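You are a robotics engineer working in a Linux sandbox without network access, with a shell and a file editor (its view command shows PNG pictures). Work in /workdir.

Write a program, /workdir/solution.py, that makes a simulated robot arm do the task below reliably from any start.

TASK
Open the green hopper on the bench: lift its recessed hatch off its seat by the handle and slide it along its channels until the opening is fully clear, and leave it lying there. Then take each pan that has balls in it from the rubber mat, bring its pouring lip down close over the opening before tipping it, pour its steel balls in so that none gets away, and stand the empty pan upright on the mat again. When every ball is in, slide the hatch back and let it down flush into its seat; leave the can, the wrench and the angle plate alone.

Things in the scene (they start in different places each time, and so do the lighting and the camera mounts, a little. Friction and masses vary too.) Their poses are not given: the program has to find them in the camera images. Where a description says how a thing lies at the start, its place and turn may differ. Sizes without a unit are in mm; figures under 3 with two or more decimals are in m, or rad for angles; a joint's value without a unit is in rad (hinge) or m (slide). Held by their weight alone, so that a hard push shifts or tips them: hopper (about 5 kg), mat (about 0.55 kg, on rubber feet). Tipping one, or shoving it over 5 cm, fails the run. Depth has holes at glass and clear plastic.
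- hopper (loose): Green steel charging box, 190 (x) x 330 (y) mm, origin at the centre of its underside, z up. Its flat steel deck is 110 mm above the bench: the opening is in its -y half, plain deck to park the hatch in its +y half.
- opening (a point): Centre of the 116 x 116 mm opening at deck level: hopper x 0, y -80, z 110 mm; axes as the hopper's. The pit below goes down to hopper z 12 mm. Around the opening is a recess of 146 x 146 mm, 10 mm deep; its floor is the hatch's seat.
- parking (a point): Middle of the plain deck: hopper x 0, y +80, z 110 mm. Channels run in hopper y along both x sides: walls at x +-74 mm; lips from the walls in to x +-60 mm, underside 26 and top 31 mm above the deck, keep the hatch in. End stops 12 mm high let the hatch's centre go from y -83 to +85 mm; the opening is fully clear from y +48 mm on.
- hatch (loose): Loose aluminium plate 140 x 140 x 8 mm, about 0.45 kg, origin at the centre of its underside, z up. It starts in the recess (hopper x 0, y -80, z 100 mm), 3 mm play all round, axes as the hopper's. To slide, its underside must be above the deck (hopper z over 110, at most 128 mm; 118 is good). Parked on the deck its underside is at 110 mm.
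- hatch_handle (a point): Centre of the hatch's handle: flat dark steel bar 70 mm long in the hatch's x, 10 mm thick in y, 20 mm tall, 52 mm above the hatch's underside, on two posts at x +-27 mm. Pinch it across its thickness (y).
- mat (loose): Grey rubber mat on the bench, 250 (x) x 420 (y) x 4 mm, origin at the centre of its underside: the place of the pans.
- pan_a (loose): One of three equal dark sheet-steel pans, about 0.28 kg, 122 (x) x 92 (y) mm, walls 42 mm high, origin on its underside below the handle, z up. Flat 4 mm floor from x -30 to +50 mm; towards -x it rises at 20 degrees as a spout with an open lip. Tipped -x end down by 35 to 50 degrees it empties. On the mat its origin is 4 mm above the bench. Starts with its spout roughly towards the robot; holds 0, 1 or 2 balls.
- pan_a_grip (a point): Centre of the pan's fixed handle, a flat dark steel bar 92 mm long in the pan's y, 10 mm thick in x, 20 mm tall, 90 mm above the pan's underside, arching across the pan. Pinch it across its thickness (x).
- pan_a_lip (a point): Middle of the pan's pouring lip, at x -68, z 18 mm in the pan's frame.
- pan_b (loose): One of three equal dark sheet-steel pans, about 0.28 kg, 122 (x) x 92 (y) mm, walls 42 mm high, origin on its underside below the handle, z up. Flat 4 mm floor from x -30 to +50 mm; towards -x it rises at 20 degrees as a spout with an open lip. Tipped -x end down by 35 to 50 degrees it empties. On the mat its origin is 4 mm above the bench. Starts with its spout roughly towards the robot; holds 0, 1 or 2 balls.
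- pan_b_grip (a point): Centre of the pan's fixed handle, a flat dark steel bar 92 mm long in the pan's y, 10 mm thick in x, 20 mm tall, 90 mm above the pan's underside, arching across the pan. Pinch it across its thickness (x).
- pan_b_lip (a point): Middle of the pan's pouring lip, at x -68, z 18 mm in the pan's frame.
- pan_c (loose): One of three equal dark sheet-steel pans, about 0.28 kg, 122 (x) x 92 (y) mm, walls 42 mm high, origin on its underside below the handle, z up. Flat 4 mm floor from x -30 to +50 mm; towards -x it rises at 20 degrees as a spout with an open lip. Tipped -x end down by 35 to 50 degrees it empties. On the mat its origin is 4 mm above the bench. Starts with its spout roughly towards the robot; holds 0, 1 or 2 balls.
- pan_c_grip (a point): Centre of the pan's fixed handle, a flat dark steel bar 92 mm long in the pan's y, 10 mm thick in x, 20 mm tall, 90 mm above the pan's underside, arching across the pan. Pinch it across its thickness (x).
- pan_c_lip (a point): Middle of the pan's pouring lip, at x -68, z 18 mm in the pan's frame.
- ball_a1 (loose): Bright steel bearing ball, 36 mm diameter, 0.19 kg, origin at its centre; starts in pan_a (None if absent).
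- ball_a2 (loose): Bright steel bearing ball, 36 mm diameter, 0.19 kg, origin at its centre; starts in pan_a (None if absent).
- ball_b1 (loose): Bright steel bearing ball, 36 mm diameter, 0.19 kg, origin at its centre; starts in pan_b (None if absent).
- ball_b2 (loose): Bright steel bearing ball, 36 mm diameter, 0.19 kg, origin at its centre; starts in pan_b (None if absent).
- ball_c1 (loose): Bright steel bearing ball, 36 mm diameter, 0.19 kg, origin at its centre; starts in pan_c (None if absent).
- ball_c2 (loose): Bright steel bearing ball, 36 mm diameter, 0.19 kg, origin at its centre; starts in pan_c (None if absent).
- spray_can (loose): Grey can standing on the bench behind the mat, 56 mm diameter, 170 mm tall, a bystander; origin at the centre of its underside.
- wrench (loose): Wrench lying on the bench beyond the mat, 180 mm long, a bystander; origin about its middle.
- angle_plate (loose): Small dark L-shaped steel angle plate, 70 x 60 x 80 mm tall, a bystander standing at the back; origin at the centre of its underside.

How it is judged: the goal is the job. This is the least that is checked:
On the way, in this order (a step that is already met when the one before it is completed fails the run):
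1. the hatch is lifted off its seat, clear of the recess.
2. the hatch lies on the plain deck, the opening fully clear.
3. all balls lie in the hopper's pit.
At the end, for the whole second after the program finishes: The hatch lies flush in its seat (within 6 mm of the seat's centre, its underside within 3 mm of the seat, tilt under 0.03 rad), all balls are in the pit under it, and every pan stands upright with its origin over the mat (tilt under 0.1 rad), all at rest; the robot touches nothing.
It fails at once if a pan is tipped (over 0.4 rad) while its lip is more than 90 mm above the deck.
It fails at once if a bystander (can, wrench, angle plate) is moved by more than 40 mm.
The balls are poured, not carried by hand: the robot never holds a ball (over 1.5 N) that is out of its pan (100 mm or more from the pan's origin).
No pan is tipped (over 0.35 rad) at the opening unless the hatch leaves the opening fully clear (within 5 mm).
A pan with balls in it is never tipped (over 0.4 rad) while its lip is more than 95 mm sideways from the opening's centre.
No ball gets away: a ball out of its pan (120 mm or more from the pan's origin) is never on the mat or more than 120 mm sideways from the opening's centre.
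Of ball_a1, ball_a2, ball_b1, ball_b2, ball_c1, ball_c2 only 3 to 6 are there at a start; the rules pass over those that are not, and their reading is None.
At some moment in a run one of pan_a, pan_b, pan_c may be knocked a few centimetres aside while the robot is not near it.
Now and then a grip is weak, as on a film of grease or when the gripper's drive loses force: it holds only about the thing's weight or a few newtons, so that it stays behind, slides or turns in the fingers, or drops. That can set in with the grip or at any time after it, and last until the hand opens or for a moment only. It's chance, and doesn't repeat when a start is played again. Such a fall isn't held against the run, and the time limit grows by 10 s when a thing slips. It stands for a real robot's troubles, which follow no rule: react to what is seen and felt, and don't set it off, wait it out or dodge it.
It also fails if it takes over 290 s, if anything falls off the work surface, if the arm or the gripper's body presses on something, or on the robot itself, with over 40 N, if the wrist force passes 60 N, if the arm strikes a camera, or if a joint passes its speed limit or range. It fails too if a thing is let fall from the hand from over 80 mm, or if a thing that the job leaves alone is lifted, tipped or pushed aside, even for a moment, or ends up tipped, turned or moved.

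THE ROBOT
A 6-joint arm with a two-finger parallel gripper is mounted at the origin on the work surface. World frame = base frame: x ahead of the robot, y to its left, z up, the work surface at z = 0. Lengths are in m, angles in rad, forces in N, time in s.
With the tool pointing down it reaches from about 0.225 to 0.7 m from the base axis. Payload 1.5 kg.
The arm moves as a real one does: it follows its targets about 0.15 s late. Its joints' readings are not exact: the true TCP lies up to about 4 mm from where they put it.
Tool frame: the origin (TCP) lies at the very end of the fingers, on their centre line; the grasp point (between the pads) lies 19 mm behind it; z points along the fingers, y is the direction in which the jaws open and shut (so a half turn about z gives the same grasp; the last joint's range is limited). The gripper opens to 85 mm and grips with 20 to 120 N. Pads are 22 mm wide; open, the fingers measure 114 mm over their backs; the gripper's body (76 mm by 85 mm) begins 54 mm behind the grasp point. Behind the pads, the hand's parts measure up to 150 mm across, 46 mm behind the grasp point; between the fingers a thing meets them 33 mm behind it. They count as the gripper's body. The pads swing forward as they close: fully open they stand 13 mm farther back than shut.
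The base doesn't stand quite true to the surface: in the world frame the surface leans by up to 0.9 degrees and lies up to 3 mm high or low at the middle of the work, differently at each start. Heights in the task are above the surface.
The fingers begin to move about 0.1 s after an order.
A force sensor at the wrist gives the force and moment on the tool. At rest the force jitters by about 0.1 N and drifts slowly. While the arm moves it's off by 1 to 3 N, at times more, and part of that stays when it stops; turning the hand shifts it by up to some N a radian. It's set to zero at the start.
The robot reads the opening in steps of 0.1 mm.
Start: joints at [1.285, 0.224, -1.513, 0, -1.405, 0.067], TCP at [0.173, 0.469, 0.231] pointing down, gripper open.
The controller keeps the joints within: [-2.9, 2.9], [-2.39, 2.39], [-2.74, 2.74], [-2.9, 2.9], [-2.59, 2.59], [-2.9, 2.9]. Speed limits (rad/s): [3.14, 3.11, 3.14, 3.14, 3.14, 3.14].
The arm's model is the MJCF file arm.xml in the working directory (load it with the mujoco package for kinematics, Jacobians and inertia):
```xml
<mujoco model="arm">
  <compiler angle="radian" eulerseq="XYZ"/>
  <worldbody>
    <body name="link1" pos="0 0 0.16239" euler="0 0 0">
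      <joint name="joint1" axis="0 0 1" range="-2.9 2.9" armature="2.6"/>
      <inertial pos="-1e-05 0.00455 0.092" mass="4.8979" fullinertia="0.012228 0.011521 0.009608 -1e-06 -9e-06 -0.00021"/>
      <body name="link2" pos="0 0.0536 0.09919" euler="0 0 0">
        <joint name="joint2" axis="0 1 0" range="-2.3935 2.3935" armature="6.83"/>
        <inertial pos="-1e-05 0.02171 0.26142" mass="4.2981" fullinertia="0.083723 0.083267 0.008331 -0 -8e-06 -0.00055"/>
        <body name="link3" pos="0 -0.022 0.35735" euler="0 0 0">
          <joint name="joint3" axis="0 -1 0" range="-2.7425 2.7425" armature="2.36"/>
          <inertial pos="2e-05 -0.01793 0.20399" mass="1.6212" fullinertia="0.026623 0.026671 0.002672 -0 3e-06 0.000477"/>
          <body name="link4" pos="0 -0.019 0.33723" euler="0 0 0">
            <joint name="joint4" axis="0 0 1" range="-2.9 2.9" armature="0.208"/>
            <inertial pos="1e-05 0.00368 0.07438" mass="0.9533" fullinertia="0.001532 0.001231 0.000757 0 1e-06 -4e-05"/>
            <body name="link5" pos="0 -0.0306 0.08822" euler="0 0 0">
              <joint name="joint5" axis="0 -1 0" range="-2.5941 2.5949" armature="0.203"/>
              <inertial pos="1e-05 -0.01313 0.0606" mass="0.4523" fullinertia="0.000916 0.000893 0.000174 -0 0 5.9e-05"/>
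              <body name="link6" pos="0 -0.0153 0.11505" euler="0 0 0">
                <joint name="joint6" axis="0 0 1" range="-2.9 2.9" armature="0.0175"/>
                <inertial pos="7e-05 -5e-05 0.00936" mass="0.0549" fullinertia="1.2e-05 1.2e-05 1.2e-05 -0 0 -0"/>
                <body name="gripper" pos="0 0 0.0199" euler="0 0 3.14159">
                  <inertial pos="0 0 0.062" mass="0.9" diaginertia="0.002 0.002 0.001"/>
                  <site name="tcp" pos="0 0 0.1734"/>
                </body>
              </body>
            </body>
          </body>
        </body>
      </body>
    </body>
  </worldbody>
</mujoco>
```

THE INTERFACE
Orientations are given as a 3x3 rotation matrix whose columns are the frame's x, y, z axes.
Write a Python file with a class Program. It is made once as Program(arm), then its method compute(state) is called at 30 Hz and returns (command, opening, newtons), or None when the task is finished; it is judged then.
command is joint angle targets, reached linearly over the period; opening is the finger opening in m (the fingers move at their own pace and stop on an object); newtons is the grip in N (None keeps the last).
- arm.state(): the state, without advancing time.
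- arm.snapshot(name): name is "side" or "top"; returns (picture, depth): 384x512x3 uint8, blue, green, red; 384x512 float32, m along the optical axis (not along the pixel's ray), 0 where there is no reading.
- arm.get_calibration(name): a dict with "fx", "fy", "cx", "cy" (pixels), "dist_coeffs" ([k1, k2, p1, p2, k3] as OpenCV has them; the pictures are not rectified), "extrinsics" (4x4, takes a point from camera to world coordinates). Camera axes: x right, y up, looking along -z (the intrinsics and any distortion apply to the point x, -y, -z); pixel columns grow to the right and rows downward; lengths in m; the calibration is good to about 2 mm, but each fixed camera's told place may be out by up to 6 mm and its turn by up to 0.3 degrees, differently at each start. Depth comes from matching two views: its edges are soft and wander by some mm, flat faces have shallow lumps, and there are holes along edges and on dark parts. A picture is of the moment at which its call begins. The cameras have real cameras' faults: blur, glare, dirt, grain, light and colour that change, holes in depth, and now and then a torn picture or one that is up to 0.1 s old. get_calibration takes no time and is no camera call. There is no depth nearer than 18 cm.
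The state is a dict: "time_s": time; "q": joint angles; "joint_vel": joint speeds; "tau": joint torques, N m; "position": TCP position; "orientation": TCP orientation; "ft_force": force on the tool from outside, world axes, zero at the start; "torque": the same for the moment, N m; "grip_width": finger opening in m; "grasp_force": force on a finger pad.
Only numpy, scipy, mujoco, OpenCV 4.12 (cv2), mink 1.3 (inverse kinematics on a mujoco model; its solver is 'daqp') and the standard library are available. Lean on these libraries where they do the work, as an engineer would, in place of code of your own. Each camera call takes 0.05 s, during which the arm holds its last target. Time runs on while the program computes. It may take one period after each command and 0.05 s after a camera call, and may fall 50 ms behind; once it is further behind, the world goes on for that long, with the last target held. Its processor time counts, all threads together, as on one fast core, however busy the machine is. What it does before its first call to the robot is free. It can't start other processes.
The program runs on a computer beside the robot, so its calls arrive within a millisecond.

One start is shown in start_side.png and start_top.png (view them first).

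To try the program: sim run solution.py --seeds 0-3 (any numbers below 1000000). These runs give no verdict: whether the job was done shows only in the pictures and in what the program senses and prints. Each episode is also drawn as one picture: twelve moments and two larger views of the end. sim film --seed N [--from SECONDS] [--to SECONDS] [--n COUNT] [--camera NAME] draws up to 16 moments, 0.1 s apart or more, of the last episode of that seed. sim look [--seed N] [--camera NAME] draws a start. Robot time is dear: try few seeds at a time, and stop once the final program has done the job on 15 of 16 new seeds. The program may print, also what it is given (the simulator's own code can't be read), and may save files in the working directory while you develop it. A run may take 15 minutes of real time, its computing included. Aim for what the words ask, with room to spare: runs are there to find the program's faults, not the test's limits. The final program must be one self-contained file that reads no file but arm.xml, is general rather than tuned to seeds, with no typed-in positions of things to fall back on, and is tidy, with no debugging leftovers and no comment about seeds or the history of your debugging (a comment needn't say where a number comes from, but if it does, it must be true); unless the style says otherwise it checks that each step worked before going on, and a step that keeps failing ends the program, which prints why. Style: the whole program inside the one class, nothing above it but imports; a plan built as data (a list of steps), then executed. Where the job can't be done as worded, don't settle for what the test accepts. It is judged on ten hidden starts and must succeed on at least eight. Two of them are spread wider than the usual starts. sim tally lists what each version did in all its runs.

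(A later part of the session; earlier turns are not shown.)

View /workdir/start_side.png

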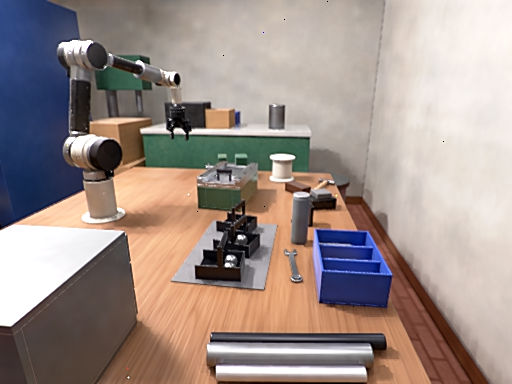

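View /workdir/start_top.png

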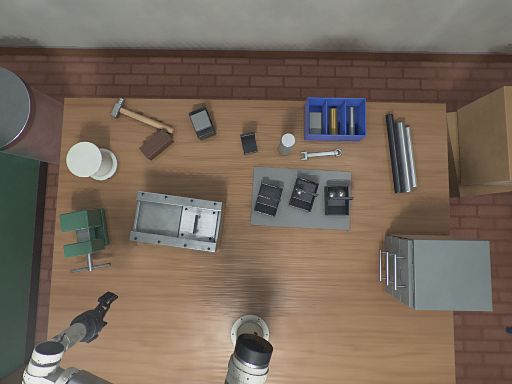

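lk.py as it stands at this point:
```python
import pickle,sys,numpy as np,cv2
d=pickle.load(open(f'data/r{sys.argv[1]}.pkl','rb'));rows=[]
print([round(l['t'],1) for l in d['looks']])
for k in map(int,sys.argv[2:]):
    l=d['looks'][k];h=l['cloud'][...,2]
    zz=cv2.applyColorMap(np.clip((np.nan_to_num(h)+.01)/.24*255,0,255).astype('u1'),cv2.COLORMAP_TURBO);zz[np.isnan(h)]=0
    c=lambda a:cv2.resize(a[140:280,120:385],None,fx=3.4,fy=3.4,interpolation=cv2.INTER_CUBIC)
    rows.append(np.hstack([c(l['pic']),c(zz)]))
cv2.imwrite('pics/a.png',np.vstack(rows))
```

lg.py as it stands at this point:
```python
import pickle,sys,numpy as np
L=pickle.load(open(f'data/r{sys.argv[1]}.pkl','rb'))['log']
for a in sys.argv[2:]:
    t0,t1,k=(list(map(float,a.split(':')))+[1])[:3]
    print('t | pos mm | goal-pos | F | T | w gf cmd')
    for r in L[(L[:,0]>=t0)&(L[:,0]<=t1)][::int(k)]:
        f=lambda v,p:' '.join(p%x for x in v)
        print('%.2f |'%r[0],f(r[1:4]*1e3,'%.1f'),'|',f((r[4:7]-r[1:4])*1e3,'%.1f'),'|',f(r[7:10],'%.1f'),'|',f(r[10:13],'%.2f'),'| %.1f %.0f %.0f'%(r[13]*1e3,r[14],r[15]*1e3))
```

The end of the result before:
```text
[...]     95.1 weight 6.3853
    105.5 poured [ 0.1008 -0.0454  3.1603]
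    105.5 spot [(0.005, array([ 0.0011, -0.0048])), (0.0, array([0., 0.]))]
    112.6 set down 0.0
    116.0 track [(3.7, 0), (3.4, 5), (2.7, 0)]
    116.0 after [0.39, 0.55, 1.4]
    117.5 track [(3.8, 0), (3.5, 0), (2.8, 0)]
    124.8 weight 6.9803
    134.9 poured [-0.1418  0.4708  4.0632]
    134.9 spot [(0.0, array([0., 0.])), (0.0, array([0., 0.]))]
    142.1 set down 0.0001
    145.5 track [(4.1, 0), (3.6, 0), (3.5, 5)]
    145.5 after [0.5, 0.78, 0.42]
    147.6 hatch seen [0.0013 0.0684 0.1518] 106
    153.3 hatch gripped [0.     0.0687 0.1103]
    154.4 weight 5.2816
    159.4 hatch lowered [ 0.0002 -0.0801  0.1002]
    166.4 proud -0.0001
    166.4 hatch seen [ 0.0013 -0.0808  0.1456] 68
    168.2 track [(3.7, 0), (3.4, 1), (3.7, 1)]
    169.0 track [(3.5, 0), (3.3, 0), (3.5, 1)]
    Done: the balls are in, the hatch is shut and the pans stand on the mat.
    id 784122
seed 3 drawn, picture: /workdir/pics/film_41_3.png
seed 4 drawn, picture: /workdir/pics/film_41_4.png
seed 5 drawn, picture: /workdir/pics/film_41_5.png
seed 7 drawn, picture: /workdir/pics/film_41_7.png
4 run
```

```bash
cd /workdir; python lk.py 227546 3 4; cp pics/a.png pics/c.png;  cp data/r227546.pkl data/fall4.pkl; python lk.py 34830 6 7; python -c "
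import cv2,numpy as np
cv2.imwrite('pics/a.png',np.vstack([cv2.imread('pics/c.png'),cv2.imread('pics/a.png')]))"; python lg.py 34830 80.3:82:3; python lg.py 556033 34.2:36.2:3;  sim film --seed 4 --from 60.6 --to 64 --n 4 --camera side
```

View /workdir/pics/a.png

```text
[0.3, 43.9, 45.6, 65.3, 68.4, 73.0, 76.3, 80.8, 84.0, 88.4, 91.4]
[0.3, 43.9, 45.6, 73.9, 75.2, 91.2, 102.4, 105.6, 135.1, 136.6, 165.4, 167.6, 186.4, 188.2, 189.0]
t | pos mm | goal-pos | F | T | w gf cmd
80.32 | 466.5 -203.1 72.5 | 0.3 -0.1 0.5 | -0.8 0.0 0.4 | 0.02 0.18 0.01 | 10.2 0 7
80.42 | 466.5 -203.2 72.6 | 0.2 -0.1 0.4 | -2.5 1.3 9.3 | 0.30 0.62 0.01 | 9.1 66 0
80.52 | 466.5 -203.2 72.6 | 0.0 0.0 0.4 | -2.4 1.2 10.3 | 0.28 0.64 0.02 | 8.9 78 0
80.62 | 466.5 -203.2 72.6 | -0.0 0.0 0.4 | -1.4 0.4 6.7 | 0.12 0.38 0.02 | 8.9 79 0
80.72 | 466.5 -203.2 72.5 | 0.0 0.0 0.5 | 1.2 -0.9 -1.0 | -0.10 -0.02 0.02 | 9.8 15 0
80.82 | 466.5 -203.1 72.4 | 0.0 -0.0 0.6 | 1.3 -0.5 1.3 | -0.03 -0.08 0.01 | 9.8 15 0
80.92 | 466.5 -203.2 72.3 | 0.0 0.0 0.7 | 1.3 -0.6 1.6 | -0.04 -0.06 0.02 | 9.8 15 0
81.02 | 466.5 -203.1 72.3 | 0.0 -0.0 0.7 | 1.5 -0.4 1.5 | -0.05 -0.09 0.00 | 9.8 15 0
81.12 | 466.5 -203.1 72.3 | 0.0 -0.0 0.8 | 1.6 -0.7 1.6 | -0.07 -0.10 0.01 | 9.8 15 0
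81.22 | 466.5 -203.2 72.3 | 0.0 -0.0 0.9 | 1.6 -0.7 1.4 | -0.05 -0.12 0.00 | 9.8 15 0
81.32 | 466.5 -203.2 72.3 | 0.0 -0.0 1.5 | 1.8 -0.7 1.8 | -0.05 -0.11 0.00 | 9.8 15 0
81.42 | 466.5 -203.2 72.3 | 0.2 -0.0 5.1 | 1.7 -0.8 1.7 | -0.05 -0.10 0.02 | 9.8 15 0
81.52 | 466.3 -203.1 72.4 | 0.6 -0.2 13.2 | 2.0 -0.7 -1.8 | -0.07 -0.14 0.00 | 9.8 14 0
81.62 | 463.1 -201.7 75.6 | 4.2 -1.7 23.3 | -1.0 -0.2 -7.4 | -0.02 0.27 0.02 | 8.7 83 0
81.72 | 463.2 -201.4 85.8 | 4.7 -2.2 30.9 | -0.6 0.2 -7.3 | 0.01 0.08 0.01 | 8.7 83 0
81.82 | 465.0 -201.8 101.2 | 3.6 -2.0 36.4 | 0.5 -0.3 -6.7 | -0.01 0.07 0.00 | 8.7 83 0
81.92 | 465.9 -201.8 119.6 | 3.4 -2.3 40.4 | -0.5 -0.8 -7.3 | -0.01 0.08 -0.01 | 8.7 83 0
t | pos mm | goal-pos | F | T | w gf cmd
34.23 | 469.0 220.8 130.7 | 0.1 -0.3 5.3 | -0.1 0.2 6.2 | -0.02 0.02 0.01 | 8.9 72 0
34.33 | 469.0 220.8 130.8 | 0.1 -0.2 7.4 | 1.9 1.1 4.9 | 0.12 -0.25 0.00 | 8.9 72 0
34.42 | 468.1 220.3 130.7 | 1.0 0.3 9.6 | 1.2 0.8 3.6 | 0.14 -0.29 0.01 | 8.9 72 0
34.52 | 466.2 219.3 131.9 | 2.8 1.4 10.7 | 0.7 0.1 -4.9 | 0.08 -0.04 0.03 | 8.9 68 0
34.62 | 466.9 219.6 136.2 | 2.2 1.1 8.4 | -0.1 -0.6 -4.3 | -0.05 0.06 -0.01 | 8.9 58 0
34.73 | 468.1 220.3 140.8 | 0.9 0.5 5.3 | 0.0 -0.7 -3.6 | -0.11 0.04 0.00 | 8.9 49 0
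34.83 | 468.6 220.5 143.8 | 0.4 0.3 3.0 | 0.2 -0.1 -4.0 | -0.08 0.03 -0.00 | 8.2 70 0
34.92 | 468.8 220.6 145.5 | 0.2 0.2 1.5 | -0.0 -0.5 -4.0 | -0.09 0.03 0.01 | 8.1 70 0
35.02 | 468.9 220.6 146.4 | 0.1 0.2 0.6 | 0.0 -0.6 -4.2 | -0.09 0.06 -0.00 | 8.1 70 0
35.12 | 468.9 220.7 146.7 | 0.1 0.1 0.3 | -0.3 -0.7 -3.7 | -0.09 0.04 -0.00 | 8.0 70 0
35.23 | 469.0 220.7 146.9 | 0.0 0.1 0.2 | -0.2 -0.6 -3.5 | -0.09 0.07 -0.01 | 8.0 70 0
35.33 | 469.0 220.7 147.0 | -0.0 0.1 0.1 | -0.4 -0.7 -3.5 | -0.08 0.08 -0.02 | 8.0 70 0
35.42 | 469.0 220.7 147.0 | -0.0 0.1 -1.3 | -0.2 -0.5 -3.7 | -0.09 0.05 0.00 | 8.0 70 0
35.52 | 469.0 220.7 147.0 | -0.0 0.1 -2.6 | -0.3 -0.5 -3.9 | -0.07 0.08 0.01 | 8.0 70 0
35.62 | 469.0 220.7 147.0 | -0.0 0.1 -3.9 | -0.3 -0.6 -3.5 | -0.08 0.06 -0.01 | 8.0 70 0
35.73 | 469.3 220.8 147.0 | -0.2 -0.0 -5.2 | -0.3 -0.7 -3.0 | -0.12 0.14 -0.00 | 8.0 70 0
35.83 | 470.7 221.6 147.0 | -1.6 -0.8 -6.5 | -0.4 -0.5 -0.2 | -0.19 0.18 -0.00 | 8.0 70 0
35.92 | 471.4 221.9 146.7 | -2.4 -1.2 0.3 | -0.8 -2.0 8.4 | -0.46 0.16 -0.01 | 8.0 72 45
36.02 | 471.4 222.0 146.6 | -2.4 -1.2 0.4 | 0.3 -2.5 6.1 | -0.48 -0.06 -0.02 | 8.0 72 45
36.12 | 470.9 221.7 146.5 | -1.9 -0.9 0.5 | 0.3 -0.3 0.5 | -0.01 -0.00 -0.01 | 21.3 0 45
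picture: /workdir/pics/part_2_4.png
```

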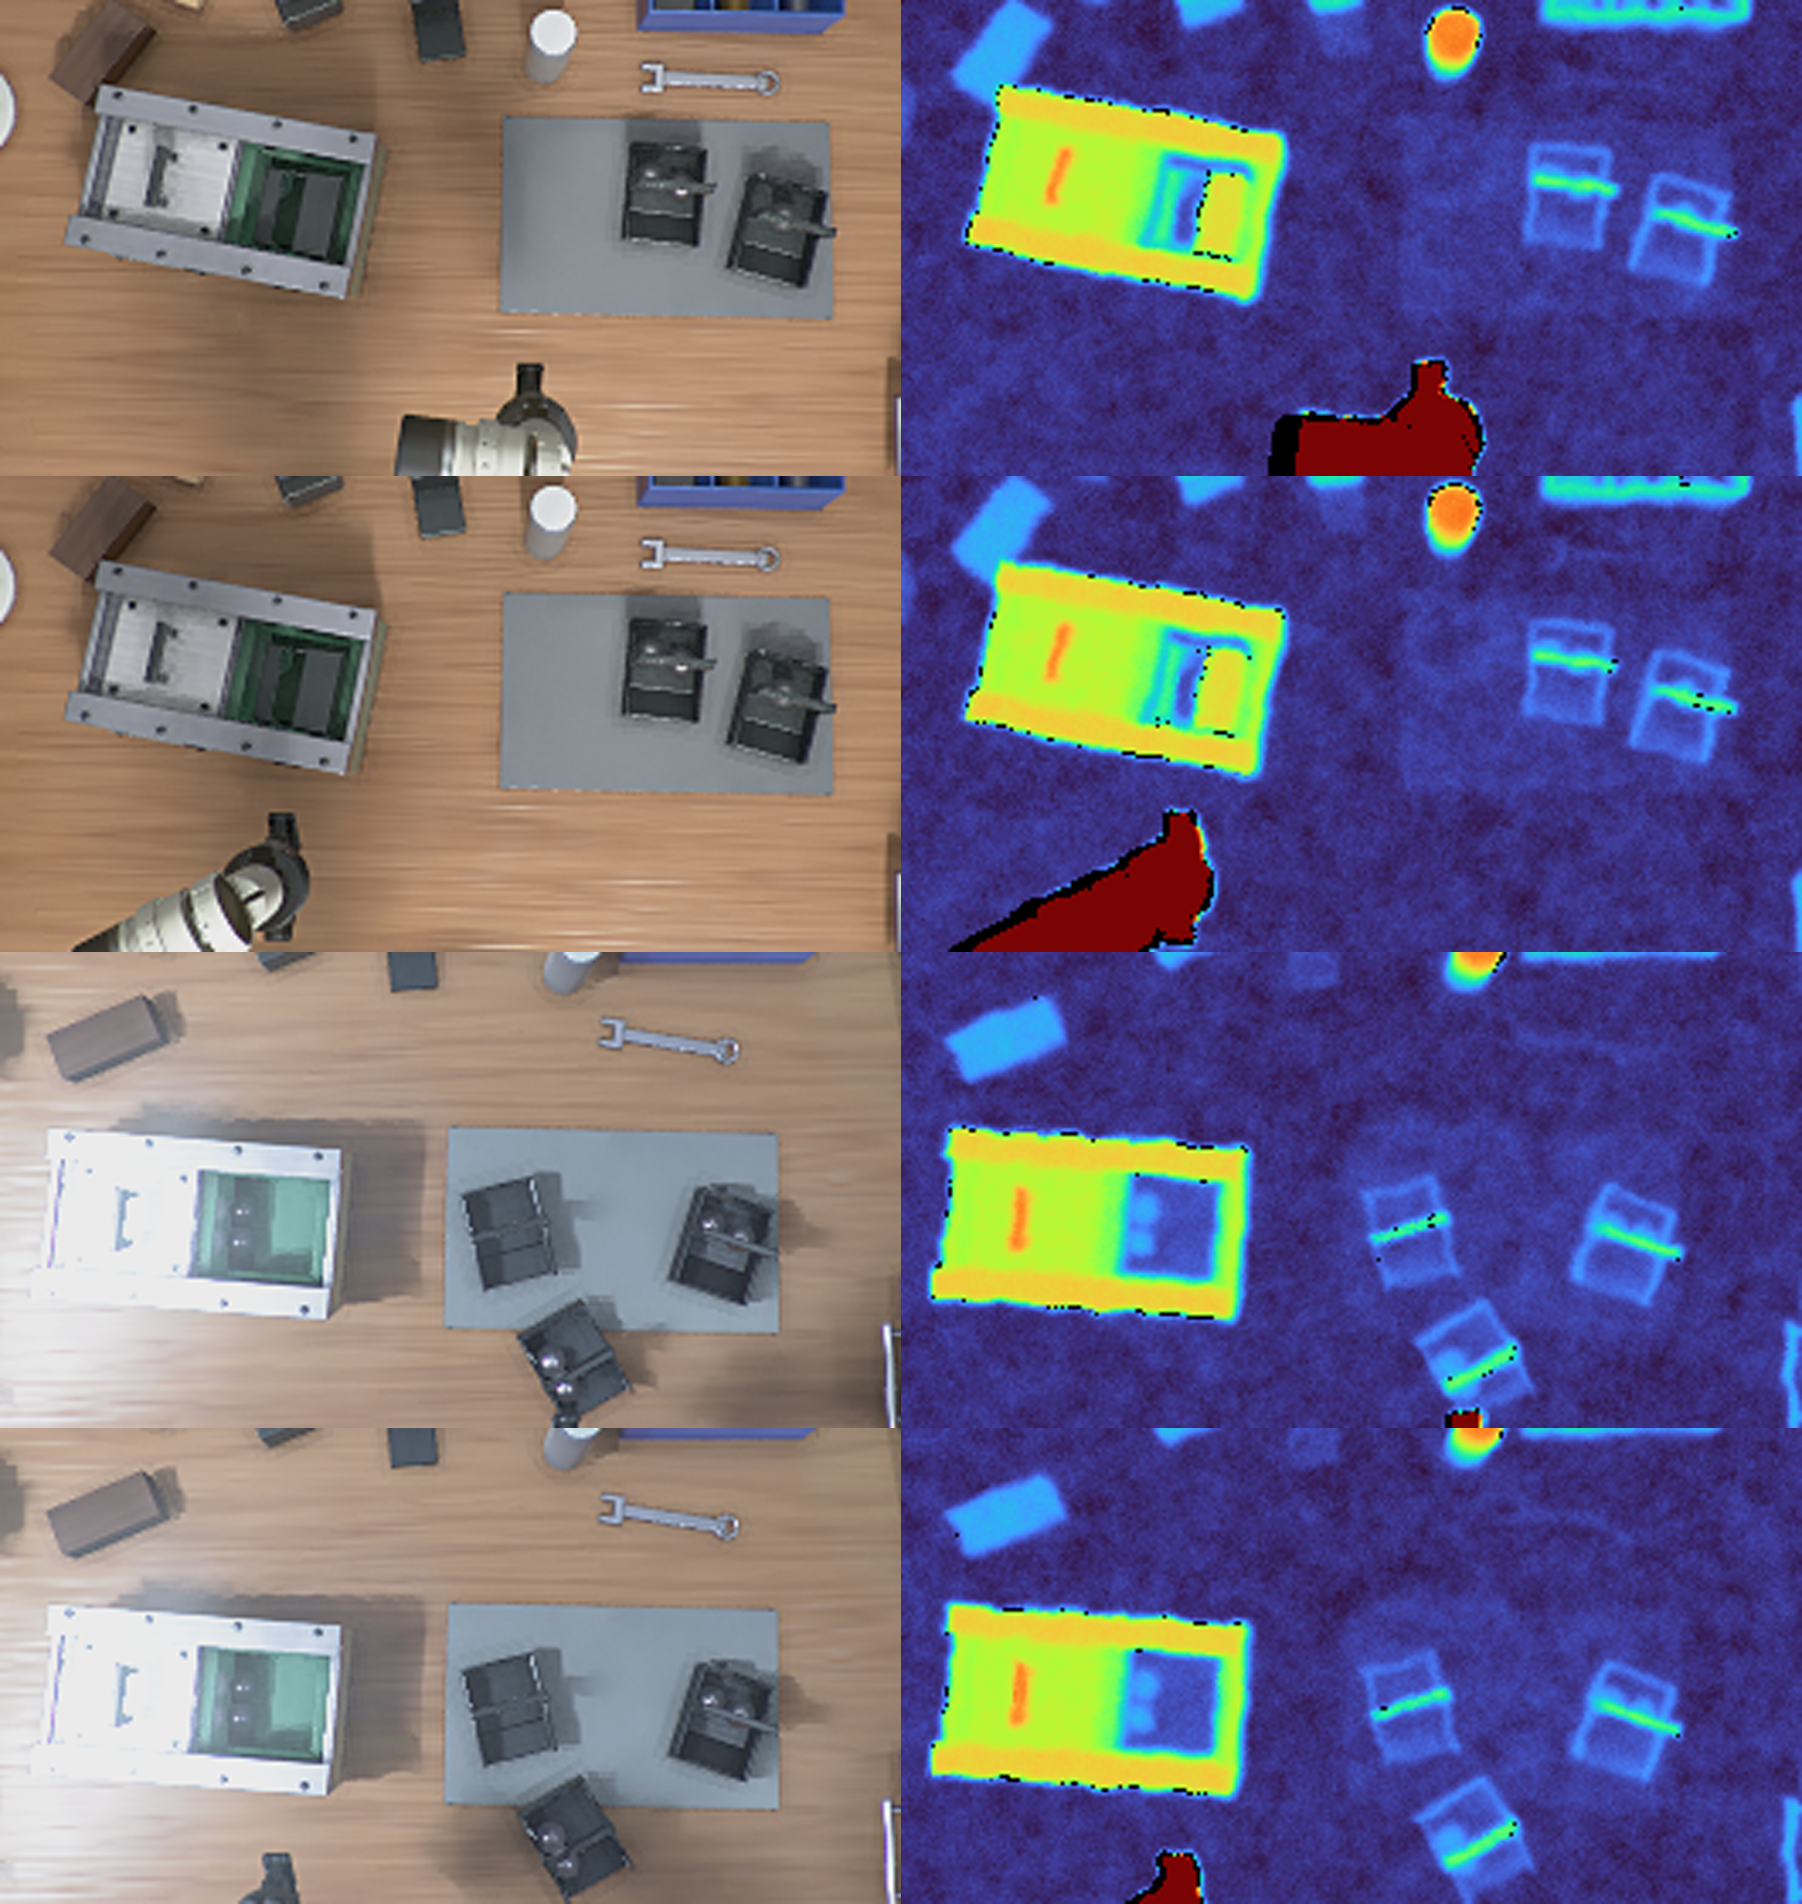

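```bash
cd /workdir; cat > wd.py <<'E'
import pickle,glob,numpy as np
from scipy import ndimage
for f in sorted(glob.glob('data/r*.pkl')):
    L=pickle.load(open(f,'rb'))['log'];lab,n=ndimage.label((L[:,15]==0)&(L[:,13]>.003)&(L[:,13]<.012));o=[]
    for sl in ndimage.find_objects(lab):
        w=L[sl[0]]
        if len(w)>40:o.append('%.1f>%.1f(%d)'%(w[16,13]*1e3,w[16:,13].min()*1e3,w[16:,14].min()))
    print(f,*o)
E
python wd.py
```

```text
data/r227546.pkl 8.8>8.8(77) 8.8>4.2(0)
data/r34830.pkl 8.9>8.8(77) 8.9>8.8(77) 9.8>8.7(13) 9.8>3.1(0) 8.8>8.7(77) 8.9>8.8(77) 8.8>8.8(77)
data/r53765.pkl 8.8>8.8(77) 8.7>8.7(77) 8.7>8.6(77) 8.8>8.8(77)
data/r556033.pkl 8.8>8.0(49) 8.8>8.8(77) 8.8>8.3(69) 8.8>8.7(77) 8.8>8.7(77) 8.8>8.8(77)
data/r586199.pkl 8.9>8.8(77) 9.0>8.9(77) 9.0>8.9(77) 9.0>9.0(77) 8.8>8.8(77)
data/r770855.pkl 8.9>8.8(77) 9.8>8.7(11) 8.9>8.9(77) 8.9>8.9(77) 8.9>8.8(77) 8.9>8.9(77) 8.8>8.8(77)
data/r784122.pkl 8.8>8.8(77) 8.9>3.1(0) 8.9>8.8(77) 8.9>8.8(77) 8.9>8.8(77) 8.8>8.8(77)
data/r819938.pkl 8.8>8.8(77) 8.9>8.9(77) 8.9>8.8(77) 8.9>8.8(77) 8.8>8.8(77)
```

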